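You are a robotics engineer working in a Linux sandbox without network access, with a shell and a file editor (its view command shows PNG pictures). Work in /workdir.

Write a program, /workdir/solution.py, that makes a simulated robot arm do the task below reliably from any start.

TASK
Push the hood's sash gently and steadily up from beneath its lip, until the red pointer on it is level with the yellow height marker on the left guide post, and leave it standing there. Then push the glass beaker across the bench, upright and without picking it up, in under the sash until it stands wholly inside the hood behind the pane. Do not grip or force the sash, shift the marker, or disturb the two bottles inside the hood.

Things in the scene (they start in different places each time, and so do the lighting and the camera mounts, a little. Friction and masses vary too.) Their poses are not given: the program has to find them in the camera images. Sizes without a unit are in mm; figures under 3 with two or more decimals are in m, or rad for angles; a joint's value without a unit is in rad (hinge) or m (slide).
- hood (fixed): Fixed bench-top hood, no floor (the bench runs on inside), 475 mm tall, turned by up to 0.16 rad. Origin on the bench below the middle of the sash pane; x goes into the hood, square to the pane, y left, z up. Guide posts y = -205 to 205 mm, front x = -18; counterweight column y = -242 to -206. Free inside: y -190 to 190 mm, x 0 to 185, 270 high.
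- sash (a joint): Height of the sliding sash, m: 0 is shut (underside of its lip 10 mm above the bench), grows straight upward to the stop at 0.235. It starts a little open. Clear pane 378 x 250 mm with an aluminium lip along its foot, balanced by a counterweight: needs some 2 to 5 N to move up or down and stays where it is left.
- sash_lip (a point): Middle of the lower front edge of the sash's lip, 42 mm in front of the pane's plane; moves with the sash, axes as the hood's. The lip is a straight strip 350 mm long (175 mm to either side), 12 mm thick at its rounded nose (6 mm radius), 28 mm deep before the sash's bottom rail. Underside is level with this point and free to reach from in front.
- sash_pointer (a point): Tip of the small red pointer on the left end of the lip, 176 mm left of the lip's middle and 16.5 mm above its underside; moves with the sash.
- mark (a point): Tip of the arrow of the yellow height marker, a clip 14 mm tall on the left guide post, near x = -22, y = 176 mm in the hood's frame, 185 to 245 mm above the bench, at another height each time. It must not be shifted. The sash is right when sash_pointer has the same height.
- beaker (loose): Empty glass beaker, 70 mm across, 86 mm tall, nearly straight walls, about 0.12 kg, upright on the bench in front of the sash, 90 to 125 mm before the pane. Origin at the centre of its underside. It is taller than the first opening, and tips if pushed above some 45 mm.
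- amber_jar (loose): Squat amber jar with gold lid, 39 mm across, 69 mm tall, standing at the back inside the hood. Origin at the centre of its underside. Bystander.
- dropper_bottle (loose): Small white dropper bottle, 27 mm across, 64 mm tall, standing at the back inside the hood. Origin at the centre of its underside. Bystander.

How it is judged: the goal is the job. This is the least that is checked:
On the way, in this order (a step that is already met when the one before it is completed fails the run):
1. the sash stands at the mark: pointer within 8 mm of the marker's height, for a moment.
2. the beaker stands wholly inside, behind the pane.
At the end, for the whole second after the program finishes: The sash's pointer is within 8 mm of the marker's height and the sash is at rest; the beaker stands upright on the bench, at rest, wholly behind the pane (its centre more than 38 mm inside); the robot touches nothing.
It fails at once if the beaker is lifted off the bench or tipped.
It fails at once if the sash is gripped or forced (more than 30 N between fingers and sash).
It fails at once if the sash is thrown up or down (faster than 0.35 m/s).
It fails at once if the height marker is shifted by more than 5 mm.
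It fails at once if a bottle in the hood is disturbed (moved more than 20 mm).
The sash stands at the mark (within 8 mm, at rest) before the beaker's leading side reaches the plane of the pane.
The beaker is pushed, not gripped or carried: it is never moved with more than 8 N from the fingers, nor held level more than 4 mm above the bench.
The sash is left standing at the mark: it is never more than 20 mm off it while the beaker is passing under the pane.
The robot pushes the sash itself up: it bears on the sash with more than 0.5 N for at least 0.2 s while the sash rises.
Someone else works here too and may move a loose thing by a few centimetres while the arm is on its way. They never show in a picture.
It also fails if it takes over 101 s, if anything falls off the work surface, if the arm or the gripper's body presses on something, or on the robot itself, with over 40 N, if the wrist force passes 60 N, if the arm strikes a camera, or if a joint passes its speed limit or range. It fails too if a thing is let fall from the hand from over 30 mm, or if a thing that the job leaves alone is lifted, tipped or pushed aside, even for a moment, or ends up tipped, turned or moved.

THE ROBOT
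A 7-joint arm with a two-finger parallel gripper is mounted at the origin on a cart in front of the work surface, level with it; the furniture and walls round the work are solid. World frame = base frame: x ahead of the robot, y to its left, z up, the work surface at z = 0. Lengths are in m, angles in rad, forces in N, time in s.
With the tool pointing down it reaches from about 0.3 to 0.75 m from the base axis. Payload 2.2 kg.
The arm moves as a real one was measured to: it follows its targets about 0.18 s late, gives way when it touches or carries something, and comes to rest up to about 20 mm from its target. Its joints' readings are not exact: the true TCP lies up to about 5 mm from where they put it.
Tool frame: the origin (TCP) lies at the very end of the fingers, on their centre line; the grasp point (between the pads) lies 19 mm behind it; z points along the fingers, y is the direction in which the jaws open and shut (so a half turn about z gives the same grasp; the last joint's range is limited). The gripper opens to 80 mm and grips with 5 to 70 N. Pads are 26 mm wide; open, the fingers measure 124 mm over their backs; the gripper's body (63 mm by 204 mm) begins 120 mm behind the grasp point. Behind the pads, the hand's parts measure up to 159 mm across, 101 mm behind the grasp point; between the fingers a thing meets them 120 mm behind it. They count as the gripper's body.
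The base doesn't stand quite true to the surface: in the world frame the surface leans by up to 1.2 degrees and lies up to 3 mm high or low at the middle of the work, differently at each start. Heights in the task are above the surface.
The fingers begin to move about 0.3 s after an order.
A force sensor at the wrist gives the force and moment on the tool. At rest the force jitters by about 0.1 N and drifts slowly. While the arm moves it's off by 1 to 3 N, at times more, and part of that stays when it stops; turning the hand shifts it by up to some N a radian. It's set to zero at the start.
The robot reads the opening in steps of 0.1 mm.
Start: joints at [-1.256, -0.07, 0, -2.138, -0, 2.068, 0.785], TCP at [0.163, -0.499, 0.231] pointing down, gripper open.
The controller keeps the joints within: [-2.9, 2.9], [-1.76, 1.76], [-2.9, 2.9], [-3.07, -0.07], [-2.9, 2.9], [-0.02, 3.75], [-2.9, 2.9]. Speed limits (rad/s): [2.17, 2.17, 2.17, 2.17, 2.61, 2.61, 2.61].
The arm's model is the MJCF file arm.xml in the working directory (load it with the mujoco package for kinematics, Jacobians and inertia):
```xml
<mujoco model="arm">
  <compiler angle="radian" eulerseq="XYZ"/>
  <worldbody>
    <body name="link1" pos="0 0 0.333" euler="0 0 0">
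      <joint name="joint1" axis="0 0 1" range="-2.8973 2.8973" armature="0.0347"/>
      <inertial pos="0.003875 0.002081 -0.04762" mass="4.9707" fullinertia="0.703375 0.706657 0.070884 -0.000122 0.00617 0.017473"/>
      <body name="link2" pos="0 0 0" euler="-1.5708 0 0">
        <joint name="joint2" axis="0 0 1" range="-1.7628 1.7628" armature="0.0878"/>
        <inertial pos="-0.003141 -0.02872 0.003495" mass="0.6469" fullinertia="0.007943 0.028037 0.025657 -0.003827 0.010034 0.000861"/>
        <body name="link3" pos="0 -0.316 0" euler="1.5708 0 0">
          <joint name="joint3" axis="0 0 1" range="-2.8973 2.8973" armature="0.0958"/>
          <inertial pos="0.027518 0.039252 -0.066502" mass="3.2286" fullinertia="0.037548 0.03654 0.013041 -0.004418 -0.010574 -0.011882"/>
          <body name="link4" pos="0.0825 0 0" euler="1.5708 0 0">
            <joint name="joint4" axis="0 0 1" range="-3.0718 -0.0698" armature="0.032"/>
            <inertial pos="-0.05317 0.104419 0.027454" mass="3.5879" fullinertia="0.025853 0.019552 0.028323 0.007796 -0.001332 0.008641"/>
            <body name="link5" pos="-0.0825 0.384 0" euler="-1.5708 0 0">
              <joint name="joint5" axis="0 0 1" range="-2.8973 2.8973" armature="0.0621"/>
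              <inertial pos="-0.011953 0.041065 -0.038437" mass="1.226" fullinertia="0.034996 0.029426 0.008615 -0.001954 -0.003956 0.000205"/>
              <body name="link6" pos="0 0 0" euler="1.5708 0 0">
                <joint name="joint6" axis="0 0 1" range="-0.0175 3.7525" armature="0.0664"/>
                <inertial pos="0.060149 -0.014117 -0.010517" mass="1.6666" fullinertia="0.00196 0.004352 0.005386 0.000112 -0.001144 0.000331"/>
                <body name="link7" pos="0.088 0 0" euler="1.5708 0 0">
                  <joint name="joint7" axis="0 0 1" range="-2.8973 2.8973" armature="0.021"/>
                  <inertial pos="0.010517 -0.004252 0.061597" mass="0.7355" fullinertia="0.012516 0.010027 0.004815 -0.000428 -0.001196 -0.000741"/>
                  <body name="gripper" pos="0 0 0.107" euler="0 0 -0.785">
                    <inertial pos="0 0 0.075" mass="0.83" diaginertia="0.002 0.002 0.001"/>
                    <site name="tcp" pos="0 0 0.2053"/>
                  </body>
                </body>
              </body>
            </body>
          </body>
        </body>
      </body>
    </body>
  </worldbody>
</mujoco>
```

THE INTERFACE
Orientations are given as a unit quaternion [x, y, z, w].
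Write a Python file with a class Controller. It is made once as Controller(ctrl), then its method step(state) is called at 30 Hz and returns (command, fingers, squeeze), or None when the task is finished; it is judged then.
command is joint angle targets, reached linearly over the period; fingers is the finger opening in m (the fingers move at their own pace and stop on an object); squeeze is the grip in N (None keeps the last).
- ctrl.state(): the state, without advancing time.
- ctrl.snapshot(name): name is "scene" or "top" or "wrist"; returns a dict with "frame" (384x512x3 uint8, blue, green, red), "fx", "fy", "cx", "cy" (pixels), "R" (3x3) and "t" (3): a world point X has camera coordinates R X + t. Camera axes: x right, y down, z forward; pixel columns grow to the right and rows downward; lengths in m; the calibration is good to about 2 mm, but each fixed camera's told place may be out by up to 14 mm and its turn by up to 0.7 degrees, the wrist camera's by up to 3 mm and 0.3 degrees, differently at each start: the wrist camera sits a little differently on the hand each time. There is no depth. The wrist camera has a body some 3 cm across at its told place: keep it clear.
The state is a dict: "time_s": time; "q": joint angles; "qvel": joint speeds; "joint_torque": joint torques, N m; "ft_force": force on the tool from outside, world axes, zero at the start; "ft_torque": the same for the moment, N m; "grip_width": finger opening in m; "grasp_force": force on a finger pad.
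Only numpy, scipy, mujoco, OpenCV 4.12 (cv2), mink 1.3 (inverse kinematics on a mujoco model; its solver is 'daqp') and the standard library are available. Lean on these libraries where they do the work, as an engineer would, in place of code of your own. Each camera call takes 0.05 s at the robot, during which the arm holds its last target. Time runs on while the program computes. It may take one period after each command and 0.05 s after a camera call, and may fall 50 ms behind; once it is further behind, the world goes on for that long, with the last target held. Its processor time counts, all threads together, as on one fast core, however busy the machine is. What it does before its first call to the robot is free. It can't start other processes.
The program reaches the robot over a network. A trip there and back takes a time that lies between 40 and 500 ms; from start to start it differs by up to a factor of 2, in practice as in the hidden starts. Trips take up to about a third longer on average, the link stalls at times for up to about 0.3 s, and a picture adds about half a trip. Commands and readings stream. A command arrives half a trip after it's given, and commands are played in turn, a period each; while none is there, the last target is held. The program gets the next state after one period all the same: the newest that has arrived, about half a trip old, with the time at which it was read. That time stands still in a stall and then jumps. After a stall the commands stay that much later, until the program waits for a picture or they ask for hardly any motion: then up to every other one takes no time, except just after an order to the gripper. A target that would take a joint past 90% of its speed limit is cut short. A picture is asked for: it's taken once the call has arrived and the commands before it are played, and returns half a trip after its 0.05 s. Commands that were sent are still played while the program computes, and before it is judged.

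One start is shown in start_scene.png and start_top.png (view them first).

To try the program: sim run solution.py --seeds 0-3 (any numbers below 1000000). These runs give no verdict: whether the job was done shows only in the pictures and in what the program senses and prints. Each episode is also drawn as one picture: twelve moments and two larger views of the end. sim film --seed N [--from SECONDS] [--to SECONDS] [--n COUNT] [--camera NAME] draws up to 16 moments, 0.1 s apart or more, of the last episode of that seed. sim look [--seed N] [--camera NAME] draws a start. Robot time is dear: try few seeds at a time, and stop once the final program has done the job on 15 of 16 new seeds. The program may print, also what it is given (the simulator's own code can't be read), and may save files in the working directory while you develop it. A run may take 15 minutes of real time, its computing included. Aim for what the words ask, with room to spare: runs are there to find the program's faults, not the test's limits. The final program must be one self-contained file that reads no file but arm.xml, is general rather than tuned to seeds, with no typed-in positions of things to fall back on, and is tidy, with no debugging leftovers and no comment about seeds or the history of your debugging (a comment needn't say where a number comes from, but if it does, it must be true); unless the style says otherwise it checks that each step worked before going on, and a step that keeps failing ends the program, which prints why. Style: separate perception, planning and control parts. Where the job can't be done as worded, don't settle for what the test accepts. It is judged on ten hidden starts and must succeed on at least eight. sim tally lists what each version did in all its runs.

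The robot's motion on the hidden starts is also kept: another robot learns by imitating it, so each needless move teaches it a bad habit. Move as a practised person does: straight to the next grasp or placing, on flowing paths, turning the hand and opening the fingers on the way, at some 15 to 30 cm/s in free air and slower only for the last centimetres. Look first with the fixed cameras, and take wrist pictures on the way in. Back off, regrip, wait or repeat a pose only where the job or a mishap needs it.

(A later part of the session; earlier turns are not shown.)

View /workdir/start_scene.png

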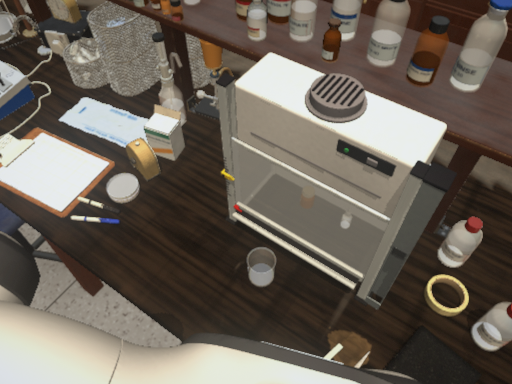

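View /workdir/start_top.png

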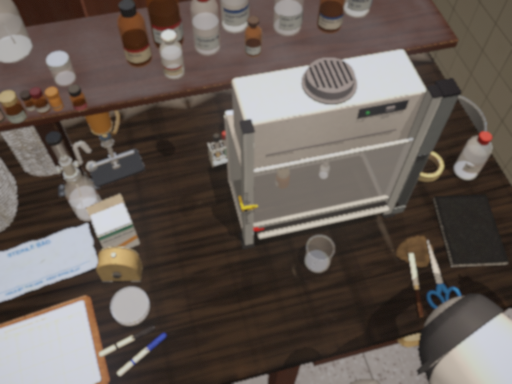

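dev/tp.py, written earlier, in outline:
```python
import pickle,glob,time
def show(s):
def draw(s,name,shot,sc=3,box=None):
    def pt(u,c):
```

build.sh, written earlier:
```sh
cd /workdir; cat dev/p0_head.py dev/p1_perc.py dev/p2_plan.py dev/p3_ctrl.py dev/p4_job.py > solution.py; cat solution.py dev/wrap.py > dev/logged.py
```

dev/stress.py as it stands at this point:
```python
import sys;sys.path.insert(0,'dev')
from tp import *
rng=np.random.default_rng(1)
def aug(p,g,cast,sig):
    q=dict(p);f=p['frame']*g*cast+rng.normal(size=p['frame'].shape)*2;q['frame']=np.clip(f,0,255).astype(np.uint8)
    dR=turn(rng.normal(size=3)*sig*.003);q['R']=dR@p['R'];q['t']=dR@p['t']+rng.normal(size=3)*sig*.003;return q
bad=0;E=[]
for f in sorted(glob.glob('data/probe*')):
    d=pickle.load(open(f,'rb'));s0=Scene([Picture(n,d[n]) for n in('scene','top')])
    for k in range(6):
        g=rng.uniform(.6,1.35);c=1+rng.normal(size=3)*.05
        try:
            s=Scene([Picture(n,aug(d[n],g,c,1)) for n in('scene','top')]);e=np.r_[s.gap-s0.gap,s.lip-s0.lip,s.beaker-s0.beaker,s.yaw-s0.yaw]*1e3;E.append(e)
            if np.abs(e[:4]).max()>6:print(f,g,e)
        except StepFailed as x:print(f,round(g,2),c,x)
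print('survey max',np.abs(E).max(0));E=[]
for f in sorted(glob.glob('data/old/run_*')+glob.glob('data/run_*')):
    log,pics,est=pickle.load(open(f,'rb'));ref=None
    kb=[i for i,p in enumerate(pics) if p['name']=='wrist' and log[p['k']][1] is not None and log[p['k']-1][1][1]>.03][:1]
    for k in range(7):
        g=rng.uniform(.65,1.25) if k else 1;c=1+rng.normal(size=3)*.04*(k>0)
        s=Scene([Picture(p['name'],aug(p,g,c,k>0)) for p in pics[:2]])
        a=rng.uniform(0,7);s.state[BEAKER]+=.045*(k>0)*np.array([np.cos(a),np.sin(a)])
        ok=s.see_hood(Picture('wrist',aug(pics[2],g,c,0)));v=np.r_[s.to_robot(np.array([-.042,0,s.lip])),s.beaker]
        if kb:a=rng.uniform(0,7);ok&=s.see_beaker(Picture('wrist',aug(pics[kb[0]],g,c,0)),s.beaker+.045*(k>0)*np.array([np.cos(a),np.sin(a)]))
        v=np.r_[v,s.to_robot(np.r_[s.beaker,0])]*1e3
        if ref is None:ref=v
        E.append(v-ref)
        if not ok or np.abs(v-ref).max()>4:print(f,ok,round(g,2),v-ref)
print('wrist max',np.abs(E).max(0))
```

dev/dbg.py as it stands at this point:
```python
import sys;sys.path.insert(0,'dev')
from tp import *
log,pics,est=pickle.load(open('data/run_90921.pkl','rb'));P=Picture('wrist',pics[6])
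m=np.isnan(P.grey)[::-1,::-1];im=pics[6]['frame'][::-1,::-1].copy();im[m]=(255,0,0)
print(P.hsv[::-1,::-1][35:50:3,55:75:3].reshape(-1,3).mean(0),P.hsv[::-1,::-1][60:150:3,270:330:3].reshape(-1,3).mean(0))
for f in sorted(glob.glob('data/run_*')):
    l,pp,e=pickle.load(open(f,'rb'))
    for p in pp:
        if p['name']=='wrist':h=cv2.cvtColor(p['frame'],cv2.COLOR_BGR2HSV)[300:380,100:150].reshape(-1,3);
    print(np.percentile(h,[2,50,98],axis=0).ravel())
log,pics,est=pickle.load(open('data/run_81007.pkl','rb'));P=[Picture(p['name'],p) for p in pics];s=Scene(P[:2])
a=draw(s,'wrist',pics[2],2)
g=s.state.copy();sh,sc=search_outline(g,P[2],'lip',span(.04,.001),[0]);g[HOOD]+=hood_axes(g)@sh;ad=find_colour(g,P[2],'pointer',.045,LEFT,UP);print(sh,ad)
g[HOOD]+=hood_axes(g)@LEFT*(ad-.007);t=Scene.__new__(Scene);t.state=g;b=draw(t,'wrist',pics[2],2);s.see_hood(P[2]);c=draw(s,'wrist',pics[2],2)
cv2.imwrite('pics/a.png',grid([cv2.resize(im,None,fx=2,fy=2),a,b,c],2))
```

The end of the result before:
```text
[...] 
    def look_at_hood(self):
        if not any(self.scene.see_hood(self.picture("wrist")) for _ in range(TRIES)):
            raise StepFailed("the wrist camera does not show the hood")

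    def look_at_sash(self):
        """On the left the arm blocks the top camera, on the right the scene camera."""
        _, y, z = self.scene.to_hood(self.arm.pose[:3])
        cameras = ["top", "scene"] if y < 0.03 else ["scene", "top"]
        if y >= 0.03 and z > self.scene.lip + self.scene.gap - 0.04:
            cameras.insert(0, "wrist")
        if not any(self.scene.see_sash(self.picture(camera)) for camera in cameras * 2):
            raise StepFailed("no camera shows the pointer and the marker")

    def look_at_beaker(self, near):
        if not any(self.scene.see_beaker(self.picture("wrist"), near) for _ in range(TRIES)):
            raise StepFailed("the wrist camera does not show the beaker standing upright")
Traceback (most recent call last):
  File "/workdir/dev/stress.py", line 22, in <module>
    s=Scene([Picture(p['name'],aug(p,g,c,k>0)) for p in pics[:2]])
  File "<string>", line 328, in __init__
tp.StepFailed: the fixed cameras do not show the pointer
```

```bash
cd /workdir; cat > dev/dbg.py <<'E'
import sys;sys.path.insert(0,'dev')
from tp import *
rng=np.random.default_rng(1)
exec('def aug'+open('dev/stress.py').read().split('def aug')[1].split('bad=0')[0])
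S=[pickle.load(open(f,'rb')) for f in sorted(glob.glob('data/probe*'))]+[dict(zip(('scene','top'),pickle.load(open(f,'rb'))[1])) for f in glob.glob('data/old/run_*')+glob.glob('data/run_*')]
for i,d in enumerate(S):
    P=[Picture(n,d[n]) for n in('scene','top')];s0=Scene(P);o=[]
    for p in P:
        u=project(s0.state,p,place(s0.state,'pointer')+.007*LEFT).round().astype(int);w=np.s_[u[1]-2:u[1]+3,u[0]-2:u[0]+3];k=p.redness[w].argmax()
        o.append((len(p.blobs(*RED)),p.hsv[w].reshape(-1,3)[k].tolist(),int(p.redness[w].max())))
    print(i,o)
    for k in range(6):
        g=rng.uniform(.6,1.35);c=1+rng.normal(size=3)*.05;P=[Picture(n,aug(d[n],g,c,1)) for n in('scene','top')];t=time.process_time()
        try:Scene(P)
        except StepFailed as x:
            print('   ',round(g,2),c*100,x,[len(p.blobs(*RED)) for p in P],time.process_time()-t)
            try:print('   ',(find_hood(P)[:7]-s0.state[:7])*1e3)
            except StepFailed:pass
E
python dev/dbg.py
```

```text
0 [(6, [1, 223, 135], 108), (7, [1, 211, 127], 99)]
1 [(7, [1, 219, 129], 103), (7, [1, 207, 123], 96)]
2 [(4, [1, 218, 118], 95), (7, [1, 204, 119], 87)]
3 [(3, [1, 209, 222], 168), (6, [1, 211, 168], 131)]
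    1.07 [ 92.3  99.7 100.2] the fixed cameras do not show the pointer [2, 9] 0.12747822000000042
    [ -9.6 -11.2  -1.2  -5.4   3.5  -1.8  30.3]
4 [(7, [1, 217, 210], 169), (6, [1, 201, 183], 136)]
5 [(3, [1, 199, 183], 133), (7, [1, 197, 168], 124)]
6 [(6, [1, 221, 231], 186), (7, [1, 202, 205], 150)]
7 [(5, [1, 212, 167], 129), (6, [1, 192, 153], 109)]
8 [(3, [1, 205, 164], 122), (7, [1, 207, 158], 120)]
9 [(5, [1, 211, 211], 165), (7, [1, 208, 186], 142)]
10 [(4, [1, 209, 227], 168), (7, [2, 209, 188], 138)]
11 [(5, [1, 203, 215], 157), (7, [1, 191, 176], 126)]
12 [(6, [1, 203, 176], 128), (7, [1, 207, 153], 116)]
13 [(5, [1, 215, 215], 167), (8, [1, 199, 195], 140)]
14 [(8, [1, 216, 124], 97), (6, [1, 185, 117], 79)]
15 [(5, [1, 211, 220], 168), (6, [1, 210, 192], 144)]
16 [(3, [1, 209, 222], 168), (6, [1, 211, 168], 131)]
    1.2 [103.8 102.5 105.1] the fixed cameras do not show the pointer [59, 75] 0.3618545900000001
    [-10.5   0.1  -1.2  -5.4   3.5  -1.8  32.9]
17 [(4, [1, 204, 191], 145), (8, [1, 203, 178], 136)]
18 [(7, [1, 206, 89], 66), (6, [0, 206, 93], 73)]
19 [(6, [1, 191, 135], 91), (8, [2, 188, 129], 85)]
20 [(2, [1, 219, 121], 98), (9, [1, 186, 129], 90)]
21 [(4, [1, 218, 225], 180), (7, [1, 199, 200], 148)]
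22 [(4, [1, 221, 216], 173), (6, [1, 188, 175], 121)]
```

```bash
cd /workdir && cat dev/p0_head.py dev/p1_perc.py
```

```bash
cd /workdir && cat dev/p2_plan.py dev/p3_ctrl.py
```

```bash
cd /workdir && cat dev/p4_job.py; cat dev/dbg.py dev/stress.py dev/wrap.py dev/build.sh; ls data; sim tally
```

```text
"""Raise a fume hood's sash to its height marker, then push a beaker in under it.

Perception fits a model of the lip, pointer, marker and beaker to the pictures.
Planning turns that estimate into smooth hand paths. Control plays the paths on
the compliant arm. Controller runs the job and checks each step.

Lengths are in m, angles in rad. The hood frame has its origin on the bench below
the middle of the pane, x into the hood, y to the left and z up.
"""
from collections import deque
from itertools import product

import cv2
import mink
import mujoco
import numpy as np
from scipy.interpolate import BSpline
from scipy.ndimage import uniform_filter1d
from scipy.optimize import approx_fprime, brentq
from scipy.spatial.transform import Rotation

PERIOD = 1 / 30
LEFT, UP = np.eye(3)[1:]

LIP_FRONT = -0.042
LIP_RADIUS = 0.006
LIP_HALF_LENGTH = 0.175
POINTER_ABOVE_LIP = 0.0165
BEAKER_HEIGHT = 0.086


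class StepFailed(Exception):
    """A step of the job cannot be done; the message says why."""


def unit(v):
    return v / np.linalg.norm(v, axis=-1, keepdims=True)


def turn(rotvec):
    return Rotation.from_rotvec(rotvec).as_matrix()


# =============================================================================
# Perception
# =============================================================================

# Layout of the estimated state. LIP is the height of the lip's underside, MARK
# that of the marker's tip, BEAKER its place in the hood frame, and OFFSET how far
# the joint readings put the TCP from where it is.
HOOD, LEAN, YAW = slice(0, 3), slice(3, 5), 5
LIP, MARK, BEAKER, OFFSET = 6, 7, slice(8, 10), slice(10, 13)
CAMERA = {"scene": slice(13, 19), "top": slice(19, 25), "wrist": slice(25, 31)}
STATE_SIZE = 31

# The pieces of the pointer and the marker that are measured; neither hides the other.
POINTER_XY = (-0.0221, 0.164)
CLIP_XY = (-0.0216, 0.194)
POINTER_MIDDLE = 0.007  # the middle of the whole pointer lies this far left of that piece
MARK_RANGE = (0.185, 0.245)
RED = (((0, 120, 50), (6, 255, 255)), ((174, 120, 50), (180, 255, 255)))  # HSV ranges
FINGER_COLOUR = ((12, 130, 60), (20, 255, 255))
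BLOOM = {"scene": 0.2, "top": 0.5, "wrist": 0.2}  # pixels by which bright parts spill over
# Seen from above, the pointer's stepped shape makes it look this much higher than it is.
POINTER_BIAS = {"scene": 0.0015, "top": -0.002, "wrist": 0.0}
TCP_IN_WRIST_CAMERA = np.array([-0.018, 0.028, 0.200])


class Picture:
    """A snapshot, with the images that the measurements are taken from."""

    def __init__(self, name, shot):
        self.name = name
        self.R, self.t = np.asarray(shot["R"]), np.asarray(shot["t"])
        self.focal = np.array([shot["fx"], shot["fy"]])
        self.centre = np.array([shot["cx"], shot["cy"]])
        self.hsv = cv2.cvtColor(shot["frame"], cv2.COLOR_BGR2HSV)
        blue, green, red = cv2.split(shot["frame"].astype(np.float32))
        self.redness = red - 2 * green + blue  # negative on yellow, zero on grey
        self.grey = cv2.GaussianBlur((blue + green + red) / 3, (0, 0), 0.6)
        if name == "wrist":
            fingers = cv2.inRange(self.hsv, *FINGER_COLOUR)
            fingers = cv2.morphologyEx(fingers, cv2.MORPH_OPEN, np.ones((3, 3)))
            self.grey[cv2.dilate(fingers, np.ones((5, 5))) > 0] = np.nan

    def ray(self, pixel):
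        """Origin and direction of a pixel's line of sight, by the told camera pose."""
        direction = np.append((pixel - self.centre) / self.focal, 1)
        return -self.R.T @ self.t, unit(self.R.T @ direction)

    def blobs(self, *hsv_ranges):
        """Centres of the pointer-sized patches of a colour."""
        mask = sum(cv2.inRange(self.hsv, low, high) for low, high in hsv_ranges)
        _, _, stats, centres = cv2.connectedComponentsWithStats(mask)
        area = stats[:, cv2.CC_STAT_AREA]
        return centres[(area >= 4) & (area <= 200)]


def sample(image, pixels):
    """Image values at an array of pixel positions; NaN outside the image."""
    pixels = pixels.astype(np.float32)
    return cv2.remap(image, pixels[..., 0], pixels[..., 1], cv2.INTER_LINEAR,
                     borderValue=np.nan)


def span(reach, step):
    return np.arange(-reach, reach + step / 2, step)


def level_grid(reach_x, reach_y, step):
    return np.stack(np.meshgrid(span(reach_x, step), span(reach_y, step), [0]), axis=-1).reshape(-1, 3)


def hood_axes(state):
    return turn([*state[LEAN], 0]) @ turn([0, 0, state[YAW]])


def project(state, picture, points):
    """Pixels of hood-frame points, with the camera's pose errors taken out."""
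    world = points @ hood_axes(state).T + state[HOOD]
    pivot = np.zeros(3)
    if picture.name == "wrist":
        world, pivot = world + state[OFFSET], TCP_IN_WRIST_CAMERA
    error = state[CAMERA[picture.name]]
    seen = (world @ picture.R.T + picture.t - pivot) @ turn(error[:3]).T + pivot + error[3:]
    return seen[..., :2] / np.maximum(seen[..., 2:], 0.01) * picture.focal + picture.centre


def place(state, part):
    """Where the origin of a part lies in the hood frame."""
    return np.array({"posts": (0, 0, 0), "lip": (0, 0, state[LIP]), "strip": (0, 0, state[LIP]),
                     "pointer": (*POINTER_XY, state[LIP] + POINTER_ABOVE_LIP),
                     "clip": (*CLIP_XY, state[MARK]), "beaker": (*state[BEAKER], 0)}[part])


def pointer_gap(state):
    """How far the pointer is below the marker."""
    return state[MARK] - state[LIP] - POINTER_ABOVE_LIP


def rings(*radius_and_height):
    angle = np.linspace(0, 2 * np.pi, 32, endpoint=False)
    return np.array([(r * np.cos(a), r * np.sin(a), z)
                     for r, z in radius_and_height for a in angle])


POST_FOOT = 0.04  # the posts are modelled up to this height

# The parts that are found by their outlines, as convex bodies given by their vertices:
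# the lip's bright nose, the black strip behind it, the foot of each post, the beaker.
SHAPES = {
    "lip": [np.array([(LIP_FRONT + LIP_RADIUS * (1 + np.cos(a)), y, LIP_RADIUS * (1 + np.sin(a)))
                      for a in np.linspace(0.6, 2 * np.pi, 15)
                      for y in (-LIP_HALF_LENGTH, LIP_HALF_LENGTH)])],
    "strip": [np.array(list(product((-0.0303, -0.012), (-0.174, 0.174), [0.010])))],
    "posts": [np.array([(x, side * y, z) for z in (0.003, POST_FOOT) for x, y in
                        ((-0.018, 0.1834), (-0.0126, 0.1834), (0.018, 0.205), (-0.018, 0.205))])
              for side in (-1, 1)],
    "beaker": [rings((0.026, 0.0), (0.032, 0.007), (0.0325, 0.078)),
               rings((0.035, BEAKER_HEIGHT - 0.002), (0.034, BEAKER_HEIGHT))],
}
HOOD_PARTS = ["lip", "strip", "posts", "pointer"]


def outline(state, picture, part, count=60):
    """Points on a part's silhouette (in its own frame) and its image normals, bright to dark."""
    hulls = []
    for body in SHAPES[part]:
        pixels = project(state, picture, body + place(state, part)).astype(np.float32)
        order = cv2.convexHull(pixels, returnPoints=False)[:, 0]
        hulls.append((body[order], pixels[order]))
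    points, normals = [], []
    for corners, pixels in hulls:
        sides = np.roll(pixels, -1, axis=0) - pixels
        room = np.linalg.norm(sides, axis=1) ** 0.7  # short sides get more than their share
        ends = np.cumsum(room)
        along = (np.arange(count) + 0.5) / count * ends[-1]
        side = np.searchsorted(ends, along)
        share = (1 - (ends[side] - along) / room[side])[:, None]
        free = [all(other is pixels or cv2.pointPolygonTest(other, p.tolist(), True) < -0.5
                    for _, other in hulls) for p in pixels[side] + share * sides[side]]
        step = np.roll(corners, -1, axis=0) - corners
        points.append((corners[side] + share * step[side])[free])
        normals.append(unit(sides[side][:, ::-1] * (1, -1))[free])
    points, normals = np.vstack(points), np.vstack(normals)
    real = points[:, 2] < (POST_FOOT - 1e-4 if part == "posts" else np.inf)
    return points[real], normals[real] * (-1 if part == "strip" else 1)


def contrast(picture, pixels, normals, reach):
    """How much brighter the image is just inside the pixels than just outside: -1 to 1."""
    inside = sample(picture.grey, pixels - reach * normals)
    outside = sample(picture.grey, pixels + reach * normals)
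    return np.nan_to_num((inside - outside) / (inside + outside + 10))


def search_outline(state, picture, parts, shifts):
    """The shift at which the parts' silhouettes fit the picture best, and the fit: up to 1."""
    reach = 2.5 if picture.name == "wrist" else 1.5
    scores = np.zeros(len(shifts))
    for part in parts:
        points, normals = outline(state, picture, part, count=32)
        pixels = project(state, picture, points + place(state, part) + shifts[:, None])
        scores += np.clip(contrast(picture, pixels, normals, reach) / 0.5, -1, 1).mean(axis=1)
    return shifts[scores.argmax()], scores.max() / len(parts)


class Measurement:
    """Points of a part, seen at given pixels; each counts along one image direction."""

    def __init__(self, picture, part, points, pixels, normals, sigma):
        self.picture, self.part, self.points = picture, part, points
        self.pixels, self.normals, self.sigma = pixels, normals, sigma

    def misfit(self, state):
        expected = project(state, self.picture, self.points + place(state, self.part))
        return np.sum((expected - self.pixels) * self.normals, axis=1)


def measure_outline(state, picture, part, reach):
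    """Find the edges, bright part against dark bench, near a part's expected silhouette."""
    points, normals = outline(state, picture, part)
    pixels = project(state, picture, points + place(state, part))
    steps = span(reach, 0.25)
    probes = pixels[:, None] + steps[:, None] * normals[:, None]
    across = normals[:, None]
    drop = np.nan_to_num(sample(picture.grey, probes - 0.8 * across)
                         - sample(picture.grey, probes + 0.8 * across))
    best = drop.argmax(axis=1)
    edges = pixels + steps[best, None] * normals
    good = ((best > 0) & (best < len(steps) - 1)
            & (contrast(picture, edges[None], normals, 2.0)[0] > 0.25))
    if good.sum() < 10:
        return None
    # Neighbouring edge points share their errors, so each counts for little.
    sigma = 0.2 * np.sqrt(good.sum())
    edges -= BLOOM[picture.name] * normals
    return Measurement(picture, part, points[good], edges[good], normals[good], sigma)


def find_colour(state, picture, part, reach, along=UP, across=LEFT):
    """How far along an axis the red pointer or yellow clip is from its expected place, or None."""
    half = 36  # samples, 0.5 mm apart, to either side of the part's middle
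    steps = span(reach + half * 0.0005, 0.0005)
    shifts = span(0.005, 0.001)[:, None, None] * across + steps[:, None] * along
    patch = sample(picture.redness, project(state, picture, place(state, part) + shifts))
    profile = patch.mean(axis=0) * (1 if part == "pointer" else -1)
    colour = np.nan_to_num(profile)
    colour -= np.quantile(colour, 0.25)
    strength = uniform_filter1d(colour, 9)
    peak = half + strength[half:-half].argmax()
    window = slice(peak - half, peak + half + 1)
    if strength[peak] < 25 or np.isnan(profile[peak - half // 2:peak + half // 2]).any():
        return None
    # Capping the weights keeps a brightly lit face from drawing the middle towards it.
    return np.average(steps[window], weights=np.clip(colour[window] / strength[peak] - 0.25, 0, 0.4))


def measure_colour(state, picture, part, reach):
    """Measure the height of the pointer or the clip."""
    rise = find_colour(state, picture, part, reach)
    if rise is None:
        return None
    if part == "pointer":
        rise -= POINTER_BIAS[picture.name]
    pixel, beside = project(state, picture, place(state, part) + [(0, 0, rise), (0, 0.01, rise)])
    normal = unit(beside - pixel)[::-1] * (1, -1)
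    sigma = 0.5 if picture.name == "wrist" else 0.25
    return Measurement(picture, part, np.zeros((1, 3)), pixel, normal[None], sigma)


def triangulate(rays):
    """The point nearest to some rays, and its greatest distance from them."""
    across = [np.eye(3) - np.outer(d, d) for _, d in rays]
    point = np.linalg.solve(sum(across), sum(a @ o for a, (o, _) in zip(across, rays)))
    return point, max(np.linalg.norm(a @ (point - o)) for a, (o, _) in zip(across, rays))


def find_hood(pictures):
    """A first state from the two fixed cameras: a red patch with the lip running off it."""
    reds = [[p.ray(blob) for blob in p.blobs(*RED)] for p in pictures]
    best_score, best = 0.2, None
    for rays in product(*reds):
        pointer, miss = triangulate(rays)
        if miss > 0.025 or not 0.0 < pointer[2] < 0.15:
            continue
        state = np.zeros(STATE_SIZE)
        state[LIP], state[MARK] = pointer[2] - POINTER_ABOVE_LIP, np.mean(MARK_RANGE)
        for picture, (origin, direction) in zip(pictures, rays):
            miss = np.cross(direction, np.cross(direction, pointer - origin))
            state[CAMERA[picture.name]][3:] = picture.R @ miss
        for state[YAW] in np.arange(-0.22, 0.22, 0.02):
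            state[HOOD] = pointer - hood_axes(state) @ (place(state, "pointer") + POINTER_MIDDLE * LEFT)
            score = min(search_outline(state, p, ["lip"], level_grid(0.004, 0, 0.002))[1]
                        for p in pictures)
            if score > best_score:
                best_score, best = score, state.copy()
    if best is None:
        raise StepFailed("the fixed cameras do not show the sash's lip and pointer")
    return best


class Scene:
    """The estimate of hood, sash, marker and beaker: an iterated Kalman filter.

    Each picture is first searched on its own for the parts that are uncertain. Then
    all measurements are fitted together, along with the errors of the camera poses.
    """

    def __init__(self, pictures):
        first = find_hood(pictures)
        self.state = np.zeros(STATE_SIZE)
        self.state[:MARK + 1] = first[:MARK + 1]
        self.state[BEAKER] = first[BEAKER] = (-0.12, 0)
        sigma = np.full(STATE_SIZE, 0.1)
        sigma[HOOD], sigma[LEAN], sigma[OFFSET] = (0.1, 0.1, 0.0025), 0.01, 0.002
        sigma[CAMERA["scene"]] = sigma[CAMERA["top"]] = 0.007
        sigma[CAMERA["wrist"]] = np.repeat([0.008, 0.0017], 3)
        self.covariance = np.diag(sigma ** 2)
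        views = []
        for picture in pictures:
            guess, parts = first.copy(), list(HOOD_PARTS)
            parts += self._search_marker(guess, picture)
            parts += self._search_beaker(guess, picture, 0.18)
            views.append((picture, guess, parts))
        missing = {"lip", "pointer", "clip", "beaker"} - self._fit(views)
        if missing:
            raise StepFailed("the fixed cameras do not show the " + " or ".join(sorted(missing)))

    @property
    def lip(self):
        return self.state[LIP]

    @property
    def gap(self):
        return pointer_gap(self.state)

    @property
    def beaker(self):
        return self.state[BEAKER].copy()

    @property
    def yaw(self):
        return self.state[YAW]

    def to_robot(self, point):
        """A hood-frame point in the frame of the joint readings."""
        return hood_axes(self.state) @ point + self.state[HOOD] + self.state[OFFSET]

    def to_hood(self, point):
        return hood_axes(self.state).T @ (point - self.state[HOOD] - self.state[OFFSET])

    def see_hood(self, picture):
        """Refine hood and beaker with a wrist picture; True if it shows the hood."""
        self._loosen(BEAKER)
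        guess = self.state.copy()
        self._search_hood(guess, picture)
        parts = HOOD_PARTS + self._search_beaker(guess, picture, 0.08)
        return bool({"lip", "posts"} & self._fit([(picture, guess, parts)]))

    def see_sash(self, picture):
        """Find the sash anew; True if the picture shows both the pointer and the marker."""
        self._loosen(LIP)
        guess = self.state.copy()
        guess[LIP] = 0.13
        rise = find_colour(guess, picture, "pointer", 0.12)
        if rise is None:
            return False
        guess[LIP] += rise
        return {"pointer", "clip"} <= self._fit([(picture, guess, ["pointer", "clip"])])

    def see_beaker(self, picture, near):
        """Find the beaker anew, about a place in the hood frame; True if it is seen upright."""
        self._loosen(BEAKER)
        guess = self.state.copy()
        guess[BEAKER] = near
        parts = self._search_beaker(guess, picture, 0.08)
        return bool(parts) and "beaker" in self._fit([(picture, guess, parts + ["posts"])])

    def _loosen(self, moved):
        """Forget the place of what may have moved; the arm's errors change with its pose."""
        sigma = np.zeros(STATE_SIZE)
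        sigma[moved], sigma[OFFSET] = 0.1, 0.0012
        sigma[CAMERA["wrist"]][:3] = 0.004
        self.covariance += np.diag(sigma ** 2)

    def _search_hood(self, guess, picture):
        """Lay the lip on its line and the pointer on its spot, then try the distance."""
        shift, score = search_outline(guess, picture, ["lip", "strip"], level_grid(0.04, 0, 0.001))
        if score < 0.15:
            return
        guess[HOOD] += hood_axes(guess) @ shift
        edges = measure_outline(guess, picture, "lip", 6)
        if edges:
            guess[:] = self._solve([edges], guess)[0]
        aside = find_colour(guess, picture, "pointer", 0.045, along=LEFT, across=UP)
        if aside is None:
            return
        guess[HOOD] += hood_axes(guess) @ LEFT * (aside - POINTER_MIDDLE)
        camera = hood_axes(guess).T @ (picture.ray(picture.centre)[0] - guess[HOOD])
        shifts = np.outer(span(0.025, 0.001), unit(place(guess, "pointer") - camera))
        shift, _ = search_outline(guess, picture, ["lip", "strip", "posts"], shifts)
        guess[HOOD] += hood_axes(guess) @ shift

    @staticmethod
    def _search_marker(guess, picture):
        rise = find_colour(guess, picture, "clip", np.ptp(MARK_RANGE))
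        if rise is None:
            return []
        guess[MARK] += rise
        return ["clip"]

    @staticmethod
    def _search_beaker(guess, picture, reach_y):
        for shifts in (level_grid(0.08, reach_y, 0.004), level_grid(0.006, 0.006, 0.001)):
            shift, score = search_outline(guess, picture, ["beaker"], shifts)
            guess[BEAKER] += shift[:2]
        return ["beaker"] if score > 0.27 else []

    def _fit(self, views):
        """Measure and fit in turn; returns the names of the parts that were measured."""
        state = self.state
        for pass_number, (edge_reach, colour_reach) in enumerate([(4, 0.015), (3, 0.01), (3, 0.005), (2, 0.005)]):
            found = [measure_outline(start, picture, part, edge_reach) if part in SHAPES
                     else measure_colour(start, picture, part, colour_reach)
                     for picture, guess, parts in views
                     for start in [state if pass_number else guess] for part in parts]
            found = [m for m in found if m]
            if not found:
                return set()
            if pass_number == 0:
                state = views[0][1]
            state, information = self._solve(found, state)
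        self.state, self.covariance = state, np.linalg.inv(information)
        return {m.part for m in found}

    def _solve(self, found, state):
        """One Gauss-Newton step, with edge points that fit badly weighed down."""
        def misfit(x):
            return np.concatenate([m.misfit(x) for m in found])

        error, slope = misfit(state), approx_fprime(state, misfit, 1e-6)
        sigma = np.concatenate([np.broadcast_to(m.sigma, len(m.normals)) for m in found])
        weight = 1 / sigma
        prior = np.linalg.cholesky(np.linalg.inv(self.covariance)).T
        for _ in range(6):
            rows = np.vstack([slope * weight[:, None], prior])
            target = np.concatenate([-error * weight, prior @ (self.state - state)])
            step = np.linalg.solve(rows.T @ rows, rows.T @ target)
            weight = 1 / (sigma * np.hypot(1, error + slope @ step))
        return state + step, rows.T @ rows
```

```text
# =============================================================================
# Planning
# =============================================================================
# A pose is (x, y, z, heading, pitch): the fingers point along the heading, pitched
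# down from level, with the jaws level and the wrist camera underneath.

FREE_SPEED, NEAR_SPEED, LIFT_SPEED, PUSH_SPEED, CREEP_SPEED = 0.28, 0.14, 0.09, 0.09, 0.04
ACCELERATION = 0.7
TURN_RADIUS = 0.2  # a turn of the hand counts as the arc at this radius
WORK_PITCH = np.radians(38)  # shallow enough to reach under the lip, with the hand over the beaker
SHOULDER = np.array([0, 0, 0.333])
WRIST_BEHIND_TCP = np.array([0.31, 0.40])  # the wrist's middle and its back
SHOULDER_CLEARANCE = 0.21  # least distance of either from the shoulder

# TCP x, and z from the lip's underside, as the fingers meet the lip going up (+1) or down (-1).
LIP_CONTACT = {1: (-0.024, -0.025), -1: (-0.027, 0.022)}
LIP_CLEARANCE = 0.005
LOWEST_TCP = 0.02
BESIDE_BEAKER = 0.14
PUSH_OPENING = 0.038
PUSH_HEIGHT = 0.021
PUSH_STANDOFF = 0.031  # from the TCP to the beaker's centre, between the parted fingertips
BEAKER_GOAL = 0.059  # well behind the pane, well short of the bottles at the back
BEAKER_SIDE_LIMIT = 0.115  # keeps the beaker off the posts


def tool_axes(heading, pitch):
    forward = np.array([np.cos(heading) * np.cos(pitch), np.sin(heading) * np.cos(pitch),
                        -np.sin(pitch)])
    left = np.array([-np.sin(heading), np.cos(heading), 0])
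    return np.column_stack([np.cross(left, forward), left, forward])


def waypoint(scene, point, speed, heading=0.0, pitch=WORK_PITCH):
    """A pose and speed from hood-frame terms, pitched up if the wrist would meet the shoulder."""
    position, heading = scene.to_robot(np.array(point)), heading + scene.yaw

    def room(angle):
        wrist = position - np.outer(WRIST_BEHIND_TCP, tool_axes(heading, angle)[:, 2])
        return np.linalg.norm(wrist - SHOULDER, axis=1).min() - SHOULDER_CLEARANCE

    if room(pitch) < 0:
        pitch = brentq(room, pitch, np.pi / 2)
    return np.array([*position, heading, pitch, speed])


def glide(start, waypoints):
    """Poses, one per period, on a smooth curve from rest to rest that rounds off the waypoints."""
    corners = np.vstack([np.append(start, waypoints[0][-1]), *waypoints])
    degree = min(2, len(waypoints))
    knots = np.r_[[0] * degree, np.linspace(0, 1, len(corners) - degree + 1), [1] * degree]
    curve = BSpline(knots, corners, degree)(np.linspace(0, 1, 300))
    poses, speed = curve[:, :5], curve[:, 5].copy()
    steps = np.linalg.norm(np.diff(poses, axis=0) * (1, 1, 1, TURN_RADIUS, TURN_RADIUS), axis=1)
    length = np.r_[0, np.cumsum(steps + 1e-9)]
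    speed[[0, -1]] = 0
    speed = np.sqrt(np.min(speed ** 2 + 2 * ACCELERATION * np.abs(length - length[:, None]), axis=1))
    times = np.r_[0, np.cumsum(2 * np.diff(length) / (speed[1:] + speed[:-1]))]
    ticks = np.arange(-PERIOD, times[-1] + 3 * PERIOD, PERIOD)
    timed = np.column_stack([np.interp(ticks, times, column) for column in poses.T])
    return uniform_filter1d(timed, 5, axis=0, mode="nearest")


def lifting_place(scene):
    """Where along the lip to lift, and the heading, so that the hand stays beside the beaker."""
    y = scene.beaker[1]
    if y < -0.025:
        return max(y + BESIDE_BEAKER, 0.065), 0.0
    return max(y - BESIDE_BEAKER, -0.145), np.radians(10)


def plan_hood_look(scene):
    """To where the wrist camera sees the beaker and the whole lip, near the lifting place."""
    y = np.clip(lifting_place(scene)[0], -0.11, 0.0)
    heading = np.arctan2(-0.018 - y, 0.22)
    return [waypoint(scene, (-0.125, y, 0.15), FREE_SPEED, heading, np.radians(48))]


def plan_approach(scene, start):
    """Sweep round the base, turning the hand on the way, to the look at the hood."""
    look, = plan_hood_look(scene)
    middle = (np.append(start, FREE_SPEED) + look) / 2
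    middle[:2] = unit(middle[:2]) * 1.05 * max(np.hypot(*start[:2]), np.hypot(*look[:2]))
    return [middle, look]


def plan_reach_lip(scene, pose, direction):
    """Slide the fingertips in under the lip (direction +1), or in over it (-1)."""
    y, heading = lifting_place(scene)
    x, z = LIP_CONTACT[direction]
    z = max(scene.lip + z - direction * LIP_CLEARANCE, LOWEST_TCP)
    above = max(z, min(pose[2], BEAKER_HEIGHT + 0.05))
    route = [((-0.100, y, above), FREE_SPEED), ((-0.085, y, z), NEAR_SPEED),
             ((x - 0.015, y, z), 0.6 * NEAR_SPEED), ((x, y, z), CREEP_SPEED)]
    return [waypoint(scene, point, speed, heading) for point, speed in route]


def plan_slide(scene, pose, travel):
    """Move along the sash's guides, taking up the load gently."""
    shift = scene.to_robot(np.array([0, 0, travel])) - scene.to_robot(np.zeros(3))
    speed = LIFT_SPEED if abs(travel) > 0.03 else CREEP_SPEED
    return [np.r_[pose[:3] + share * shift, pose[3:], v]
            for share, v in ((0.05, CREEP_SPEED), (0.2, speed), (1, speed))]


def plan_leave_lip(scene, pose, direction):
    """Draw the fingertips off a lip that they were moving up (+1) or down (-1)."""
    _, y, z = scene.to_hood(pose[:3])
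    heading = pose[3] - scene.yaw
    return [waypoint(scene, (-0.045, y, z - direction * 0.02), NEAR_SPEED, heading),
            waypoint(scene, (-0.090, y, z - direction * 0.03), FREE_SPEED, heading)]


def plan_beaker_look(scene):
    """Above and behind the beaker, where the wrist camera sees it below the fingertips."""
    x, y = scene.beaker
    return [waypoint(scene, (x - 0.05, y, BEAKER_HEIGHT + 0.045), FREE_SPEED, pitch=np.radians(45))]


def plan_push(scene, pose):
    """Come down behind the beaker and push it low, square to the pane, to its goal."""
    x, y = scene.beaker
    behind, touch = x - 0.068, x - PUSH_STANDOFF
    end = BEAKER_GOAL - PUSH_STANDOFF
    route = [((behind, y, min(pose[2], BEAKER_HEIGHT + 0.025)), 0.7 * FREE_SPEED),
             ((behind, y, PUSH_HEIGHT + 0.03), NEAR_SPEED),
             ((behind + 0.006, y, PUSH_HEIGHT), 0.6 * NEAR_SPEED),
             ((touch, y, PUSH_HEIGHT), CREEP_SPEED)]
    inward = np.clip(y, -BEAKER_SIDE_LIMIT, BEAKER_SIDE_LIMIT) - y
    route += [((touch + share * (end - touch), y + share * inward, PUSH_HEIGHT), PUSH_SPEED)
              for share in (0.12, 0.4, 0.7, 1)]
    return [waypoint(scene, point, speed) for point, speed in route]


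def plan_withdraw(scene, pose):
    """Back out from under the sash, to where the wrist camera sees the beaker's foot."""
    x, y, z = scene.to_hood(pose[:3])
    return [waypoint(scene, (x - 0.04, y, z + 0.008), NEAR_SPEED),
            waypoint(scene, (min(x - 0.06, -0.075), y, 0.12), FREE_SPEED, pitch=np.radians(44))]


# =============================================================================
# Control
# =============================================================================

# With the elbow out to the left, the hand can point ahead this close to the base.
WORK_POSTURE = np.array([-1.4, -0.85, 1.6, -2.6, 2.2, 2.5, 2.1])
POSTURE_COST = 0.003 * np.array([1, 2, 1, 1, 1, 1, 1])
JOINT_SPEED = 0.7 * np.array([2.17, 2.17, 2.17, 2.17, 2.61, 2.61, 2.61])

# The arm acts as springs on the joints and on the flange, with dry friction in the joints.
JOINT_STIFFNESS = np.array([40.0, 30, 50, 25, 35, 25, 10])
FLANGE_STIFFNESS = np.repeat([400.0, 15.0], 3)
JOINT_FRICTION = np.array([0.65, 1.0, 0.65, 0.75, 0.75, 0.55, 0.45])
TRIM_RATE = 1.4  # 1/s
TRIM_LIMIT = 0.02
TRIM_SPEED = 0.15  # errors at higher speeds pass by themselves


class Arm:
    """Turns hand poses into joint targets, making up for friction and sag."""

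    def __init__(self):
        self.model = mujoco.MjModel.from_xml_path("arm.xml")
        self.measured = mujoco.MjData(self.model)
        self.reference = mink.Configuration(self.model)
        self.hand = mink.FrameTask("tcp", "site", position_cost=1.0, orientation_cost=0.3)
        self.posture = mink.PostureTask(self.model, POSTURE_COST, gain=0.08)
        self.limits = [
            mink.ConfigurationLimit(self.model, min_distance_from_limits=0.07),
            mink.VelocityLimit(self.model, {f"joint{i + 1}": v for i, v in enumerate(JOINT_SPEED)})]
        self.trail = deque(maxlen=18)
        self.trim, self.slip = np.zeros(3), np.zeros(7)
        self.fingers = 0.0
        self.state = self.pose = None
        self.fresh = False

    def start(self):
        """Take the last reading, with the tool pointing down, as the start of the first path."""
        self.reference.update(self.state["q"])
        self.posture.set_target(self.state["q"])
        left = self.measured.site_xmat[0].reshape(3, 3)[:, 1]
        self.pose = np.array([*self.tcp, np.arctan2(-left[0], left[1]), np.pi / 2])
        self.trail.append(self.pose[:3])

    def read(self, state):
        self.fresh = self.state is None or state["time_s"] > self.state["time_s"]
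        self.state = state
        self.measured.qpos[:] = state["q"]
        mujoco.mj_kinematics(self.model, self.measured)

    @property
    def tcp(self):
        return self.measured.site_xpos[0].copy()

    @property
    def force(self):
        return np.asarray(self.state["ft_force"])

    def follow(self, waypoints, force_limit, bearing=False, swing_elbow=False):
        """Yield the commands for a path; returns False if a force stopped it early.

        With `bearing`, the fingers may be resting on the sash, and the trim is held so
        that it does not strain against it. With `swing_elbow`, the arm takes up its work
        posture on the way. The path slows down while a joint is near its speed limit.
        """
        poses = glide(self.pose, waypoints)
        ticks = np.arange(len(poses))
        posture, rest_force = self.posture.target_q.copy(), self.force
        clock, pace, strained = 0.0, 1.0, 0
        while clock < ticks[-1]:
            clock += pace
            if swing_elbow:
                share = (1 - np.cos(np.pi * clock / ticks[-1])) / 2
                self.posture.set_target(posture + share * (WORK_POSTURE - posture))
            before = self.reference.q
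            yield self._command(np.array([np.interp(clock, ticks, c) for c in poses.T]), bearing)
            hurried = np.any(np.abs(self.reference.q - before) > 0.85 * JOINT_SPEED * PERIOD)
            pace = np.clip(pace * 0.85 if hurried else pace + 0.03, 0.2, 1)
            strained = strained + 1 if np.linalg.norm(self.force - rest_force) > force_limit else 0
            if strained >= 2:
                return False
        return True

    def settle(self, bearing=False):
        """Yield the last pose until the arm, which lags its targets, has come to rest."""
        for k in range(30):
            if k >= 6 and self.fresh and np.abs(self.state["qvel"]).max() < 0.05:
                return
            yield self._command(self.pose, bearing)

    def _command(self, pose, bearing):
        self.trail.append(pose[:3])
        slow = np.linalg.norm(pose[:3] - self.pose[:3]) < TRIM_SPEED * PERIOD
        if self.fresh and slow and not bearing:
            self._update_trim()
        self.pose = pose
        self.hand.set_target(mink.SE3.from_rotation_and_translation(
            mink.SO3.from_matrix(tool_axes(*pose[3:])), pose[:3]))
        velocity = mink.solve_ik(self.reference, [self.hand, self.posture], PERIOD, "daqp",
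                                 damping=1e-6, limits=self.limits)
        self.reference.integrate_inplace(velocity, PERIOD)
        self.slip = np.clip(self.slip + velocity * PERIOD / 0.004, -1, 1)

        data, at_tcp, at_flange = self.reference.data, np.zeros((6, 7)), np.zeros((6, 7))
        mujoco.mj_jacSite(self.model, data, at_tcp[:3], at_tcp[3:], 0)
        mujoco.mj_jacBody(self.model, data, at_flange[:3], at_flange[3:], self.model.nbody - 1)
        stiffness = np.diag(JOINT_STIFFNESS) + at_flange.T * FLANGE_STIFFNESS @ at_flange
        target = (self.reference.q + np.linalg.solve(stiffness, JOINT_FRICTION * self.slip)
                  + np.linalg.pinv(at_tcp, rcond=0.02)[:, :3] @ self.trim)
        low, high = self.model.jnt_range.T
        return np.clip(target, low + 0.02, high - 0.02), self.fingers, 10.0

    def _update_trim(self):
        """Integrate the TCP's distance from its recent path, so that mere lag is no error."""
        trail = np.array(self.trail)
        legs, to_tcp = np.diff(trail, axis=0), self.tcp - trail[:-1]
        share = np.clip(np.sum(to_tcp * legs, axis=1) / (np.sum(legs ** 2, axis=1) + 1e-12), 0, 1)
        error = min(share[:, None] * legs - to_tcp, key=np.linalg.norm)
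        self.trim = np.clip(self.trim + TRIM_RATE * PERIOD * np.clip(error, -0.01, 0.01),
                            -TRIM_LIMIT, TRIM_LIMIT)
```

```text
# =============================================================================
# The job
# =============================================================================

TRIES = 3
FREE_FORCE, TOUCH_FORCE, SASH_FORCE = 14.0, 6.0, 15.0  # N; a move stops beyond these
STOP_SHORT = 0.003  # the sash's load bends the arm, which leaves the main stroke shorter still
GAP_AIM, GAP_ACCEPTED = 0.0025, 0.005
LIP_LOST = 0.02  # fingertips this far from where they meet the lip have slipped off it
BEAKER_INSIDE = 0.046  # least distance of the beaker's centre behind the pane


class Controller:
    def __init__(self, ctrl):
        self.ctrl = ctrl
        self.arm = Arm()
        self.scene = None
        self.commands = self.job()

    def step(self, state):
        self.arm.read(state)
        try:
            return next(self.commands, None)
        except StepFailed as failure:
            print(f"Stopped: {failure}.")
            return None

    def job(self):
        self.arm.start()
        scene = self.scene = self.survey()
        yield from self.move(plan_approach(scene, self.arm.pose), "to the hood", swing_elbow=True)
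        away = yield from self.set_sash()
        yield from self.push_beaker(away)
        self.look_at_sash()
        if abs(scene.gap) > GAP_ACCEPTED + 0.002:
            raise StepFailed(f"the sash has ended up {1000 * abs(scene.gap):.0f} mm off the mark")
        print(f"Done: pointer {1000 * abs(scene.gap):.1f} mm off the mark, "
              f"beaker {1000 * scene.beaker[0]:.0f} mm behind the pane.")

    def set_sash(self):
        """Bring the pointer level with the mark; returns the path that leaves the lip."""
        scene, arm = self.scene, self.arm
        for _ in range(TRIES):
            self.look_at_hood()
            direction = 1 if scene.gap > 0 else -1
            if (yield from arm.follow(plan_reach_lip(scene, arm.pose, direction), TOUCH_FORCE)):
                yield from self.slide_sash(direction)
            away = plan_leave_lip(scene, arm.pose, direction)
            if abs(scene.gap) < GAP_ACCEPTED:
                return away
            yield from self.move(away + plan_hood_look(scene), "back from the lip", bearing=True)
            self.look_at_sash()
        raise StepFailed(f"the pointer stays {1000 * abs(scene.gap):.0f} mm off the mark")

    def slide_sash(self, direction):
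        """One steady stroke to just short of the mark, then the rest as the cameras show it."""
        scene, arm = self.scene, self.arm

        def height_over_contact(point):
            return scene.to_hood(point)[2] - scene.lip - LIP_CONTACT[direction][1]

        travel = scene.gap - height_over_contact(arm.pose[:3]) - direction * STOP_SHORT
        for _ in range(1 + TRIES):
            free = yield from arm.follow(plan_slide(scene, arm.pose, travel), SASH_FORCE, bearing=True)
            yield from arm.settle(bearing=True)
            self.look_at_sash()
            travel = scene.gap
            if direction * travel < GAP_AIM or not free or abs(height_over_contact(arm.tcp)) > LIP_LOST:
                return

    def push_beaker(self, away):
        """Push the beaker in behind the pane and draw the hand back out."""
        scene, arm = self.scene, self.arm
        arm.fingers = PUSH_OPENING
        yield from self.move(away + plan_beaker_look(scene), "to the beaker", bearing=True)
        self.look_at_beaker(scene.beaker)
        for _ in range(TRIES):
            yield from arm.follow(plan_push(scene, arm.pose), TOUCH_FORCE)
            yield from arm.settle()
            x, y, _ = scene.to_hood(arm.tcp)
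            yield from self.move(plan_withdraw(scene, arm.pose), "back from the beaker")
            self.look_at_beaker((x + PUSH_STANDOFF, y))
            if scene.beaker[0] > BEAKER_INSIDE:
                return
        raise StepFailed(f"the beaker's centre stays at {1000 * scene.beaker[0]:.0f} mm from the pane")

    def move(self, path, purpose, **options):
        """A move through free air, where any contact is a fault."""
        if not (yield from self.arm.follow(path, FREE_FORCE, **options)):
            raise StepFailed(f"the hand met something on its way {purpose}")

    def picture(self, camera):
        return Picture(camera, self.ctrl.snapshot(camera))

    def survey(self):
        for tries_left in reversed(range(TRIES)):
            try:
                return Scene([self.picture("scene"), self.picture("top")])
            except StepFailed:
                if not tries_left:
                    raise

    def look_at_hood(self):
        if not any(self.scene.see_hood(self.picture("wrist")) for _ in range(TRIES)):
            raise StepFailed("the wrist camera does not show the hood")

    def look_at_sash(self):
        """On the left the arm blocks the top camera, on the right the scene camera."""
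        _, y, z = self.scene.to_hood(self.arm.pose[:3])
        cameras = ["top", "scene"] if y < 0.03 else ["scene", "top"]
        if y >= 0.03 and z > self.scene.lip + self.scene.gap - 0.04:
            cameras.insert(0, "wrist")
        if not any(self.scene.see_sash(self.picture(camera)) for camera in cameras * 2):
            raise StepFailed("no camera shows the pointer and the marker")

    def look_at_beaker(self, near):
        if not any(self.scene.see_beaker(self.picture("wrist"), near) for _ in range(TRIES)):
            raise StepFailed("the wrist camera does not show the beaker standing upright")
import sys;sys.path.insert(0,'dev')
from tp import *
rng=np.random.default_rng(1)
exec('def aug'+open('dev/stress.py').read().split('def aug')[1].split('bad=0')[0])
S=[pickle.load(open(f,'rb')) for f in sorted(glob.glob('data/probe*'))]+[dict(zip(('scene','top'),pickle.load(open(f,'rb'))[1])) for f in glob.glob('data/old/run_*')+glob.glob('data/run_*')]
for i,d in enumerate(S):
    P=[Picture(n,d[n]) for n in('scene','top')];s0=Scene(P);o=[]
    for p in P:
        u=project(s0.state,p,place(s0.state,'pointer')+.007*LEFT).round().astype(int);w=np.s_[u[1]-2:u[1]+3,u[0]-2:u[0]+3];k=p.redness[w].argmax()
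        o.append((len(p.blobs(*RED)),p.hsv[w].reshape(-1,3)[k].tolist(),int(p.redness[w].max())))
    print(i,o)
    for k in range(6):
        g=rng.uniform(.6,1.35);c=1+rng.normal(size=3)*.05;P=[Picture(n,aug(d[n],g,c,1)) for n in('scene','top')];t=time.process_time()
        try:Scene(P)
        except StepFailed as x:
            print('   ',round(g,2),c*100,x,[len(p.blobs(*RED)) for p in P],time.process_time()-t)
            try:print('   ',(find_hood(P)[:7]-s0.state[:7])*1e3)
            except StepFailed:pass
import sys;sys.path.insert(0,'dev')
from tp import *
rng=np.random.default_rng(1)
def aug(p,g,cast,sig):
    q=dict(p);f=p['frame']*g*cast+rng.normal(size=p['frame'].shape)*2;q['frame']=np.clip(f,0,255).astype(np.uint8)
    dR=turn(rng.normal(size=3)*sig*.003);q['R']=dR@p['R'];q['t']=dR@p['t']+rng.normal(size=3)*sig*.003;return q
bad=0;E=[]
for f in sorted(glob.glob('data/probe*')):
    d=pickle.load(open(f,'rb'));s0=Scene([Picture(n,d[n]) for n in('scene','top')])
    for k in range(6):
        g=rng.uniform(.6,1.35);c=1+rng.normal(size=3)*.05
        try:
            s=Scene([Picture(n,aug(d[n],g,c,1)) for n in('scene','top')]);e=np.r_[s.gap-s0.gap,s.lip-s0.lip,s.beaker-s0.beaker,s.yaw-s0.yaw]*1e3;E.append(e)
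            if np.abs(e[:4]).max()>6:print(f,g,e)
        except StepFailed as x:print(f,round(g,2),c,x)
print('survey max',np.abs(E).max(0));E=[]
for f in sorted(glob.glob('data/old/run_*')+glob.glob('data/run_*')):
    log,pics,est=pickle.load(open(f,'rb'));ref=None
    kb=[i for i,p in enumerate(pics) if p['name']=='wrist' and log[p['k']][1] is not None and log[p['k']-1][1][1]>.03][:1]
    for k in range(7):
        g=rng.uniform(.65,1.25) if k else 1;c=1+rng.normal(size=3)*.04*(k>0)
        s=Scene([Picture(p['name'],aug(p,g,c,k>0)) for p in pics[:2]])
        a=rng.uniform(0,7);s.state[BEAKER]+=.045*(k>0)*np.array([np.cos(a),np.sin(a)])
        ok=s.see_hood(Picture('wrist',aug(pics[2],g,c,0)));v=np.r_[s.to_robot(np.array([-.042,0,s.lip])),s.beaker]
        if kb:a=rng.uniform(0,7);ok&=s.see_beaker(Picture('wrist',aug(pics[kb[0]],g,c,0)),s.beaker+.045*(k>0)*np.array([np.cos(a),np.sin(a)]))
        v=np.r_[v,s.to_robot(np.r_[s.beaker,0])]*1e3
        if ref is None:ref=v
        E.append(v-ref)
        if not ok or np.abs(v-ref).max()>4:print(f,ok,round(g,2),v-ref)
print('wrist max',np.abs(E).max(0))


import pickle, time, os
_Base = Controller
class _Ctl:
    def __init__(s, c, o): s.c, s.o = c, o
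    def state(s): return s.c.state()
    def snapshot(s, n):
        p = s.c.snapshot(n); s.o.pics.append(dict(p, name=n, k=len(s.o.log))); return p
class Controller(_Base):
    def __init__(s, ctrl):
        s.pics, s.log, s.est = [], [], []; s.last = None
        super().__init__(_Ctl(ctrl, s))
    def step(s, st):
        c = super().step(st)
        if s.scene is not None and (s.last is None or np.any(s.last != s.scene.state)):
            s.last = s.scene.state.copy(); s.est.append((len(s.log), s.last)); x = s.last * 1e3
            print(f"t={st['time_s']:.1f} hood {(x[HOOD]+x[OFFSET]).round(1)} yaw {x[YAW]:.0f} lean {x[LEAN].round()} lip {x[LIP]:.1f} mark {x[MARK]:.1f} gap {s.scene.gap*1e3:.1f} beaker {x[BEAKER].round(1)} tcp {(s.scene.to_hood(s.arm.tcp)*1e3).round(1)}")
        s.log.append((st, c, s.arm.pose.copy(), s.arm.tcp, s.arm.trim.copy()))
        if c is None:
            key = '%05d' % (int(abs(s.pics[0]['t']).sum() * 1e6) % 100000)
            print('key', key)
            pickle.dump((s.log, s.pics, s.est), open(f'data/run_{key}.pkl', 'wb'))
        return c
cd /workdir; cat dev/p0_head.py dev/p1_perc.py dev/p2_plan.py dev/p3_ctrl.py dev/p4_job.py > solution.py; cat solution.py dev/wrap.py > dev/logged.py
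explore.pkl
old
probe0_23710.pkl
probe10_67520.pkl
probe11_67548.pkl
probe1_24228.pkl
probe2_24411.pkl
probe3_24694.pkl
probe4_61621.pkl
probe5_61720.pkl
probe6_61739.pkl
probe7_61964.pkl
probe8_67374.pkl
probe9_67376.pkl
run_01048.pkl
run_05942.pkl
run_21400.pkl
run_73817.pkl
run_89829.pkl
run_94939.pkl
version 1, dev/probe.py: 12 runs, on seeds 0-11; peak wrist force 0 N, highest fall 0 mm, largest shift of a thing to be left alone 1 mm
version 2, dev/explore.py: 1 runs, on seeds 2; peak wrist force 2 N, highest fall 0 mm, largest shift of a thing to be left alone 0 mm
version 3, dev/logged.py: 1 runs, on seeds 2; peak wrist force 5 N, highest fall 0 mm, largest shift of a thing to be left alone 0 mm
version 4, dev/logged.py: 4 runs, on seeds 20-23; peak wrist force 9 N, highest fall 0 mm, largest shift of a thing to be left alone 0 mm
version 5, dev/logged.py: 6 runs, on seeds 30-35; peak wrist force 4 N, highest fall 0 mm, largest shift of a thing to be left alone 0 mm
version 6, dev/fault.py: 1 runs, on seeds 33; peak wrist force 4 N, highest fall 0 mm, largest shift of a thing to be left alone 0 mm
The program as it stands hasn't run.
```

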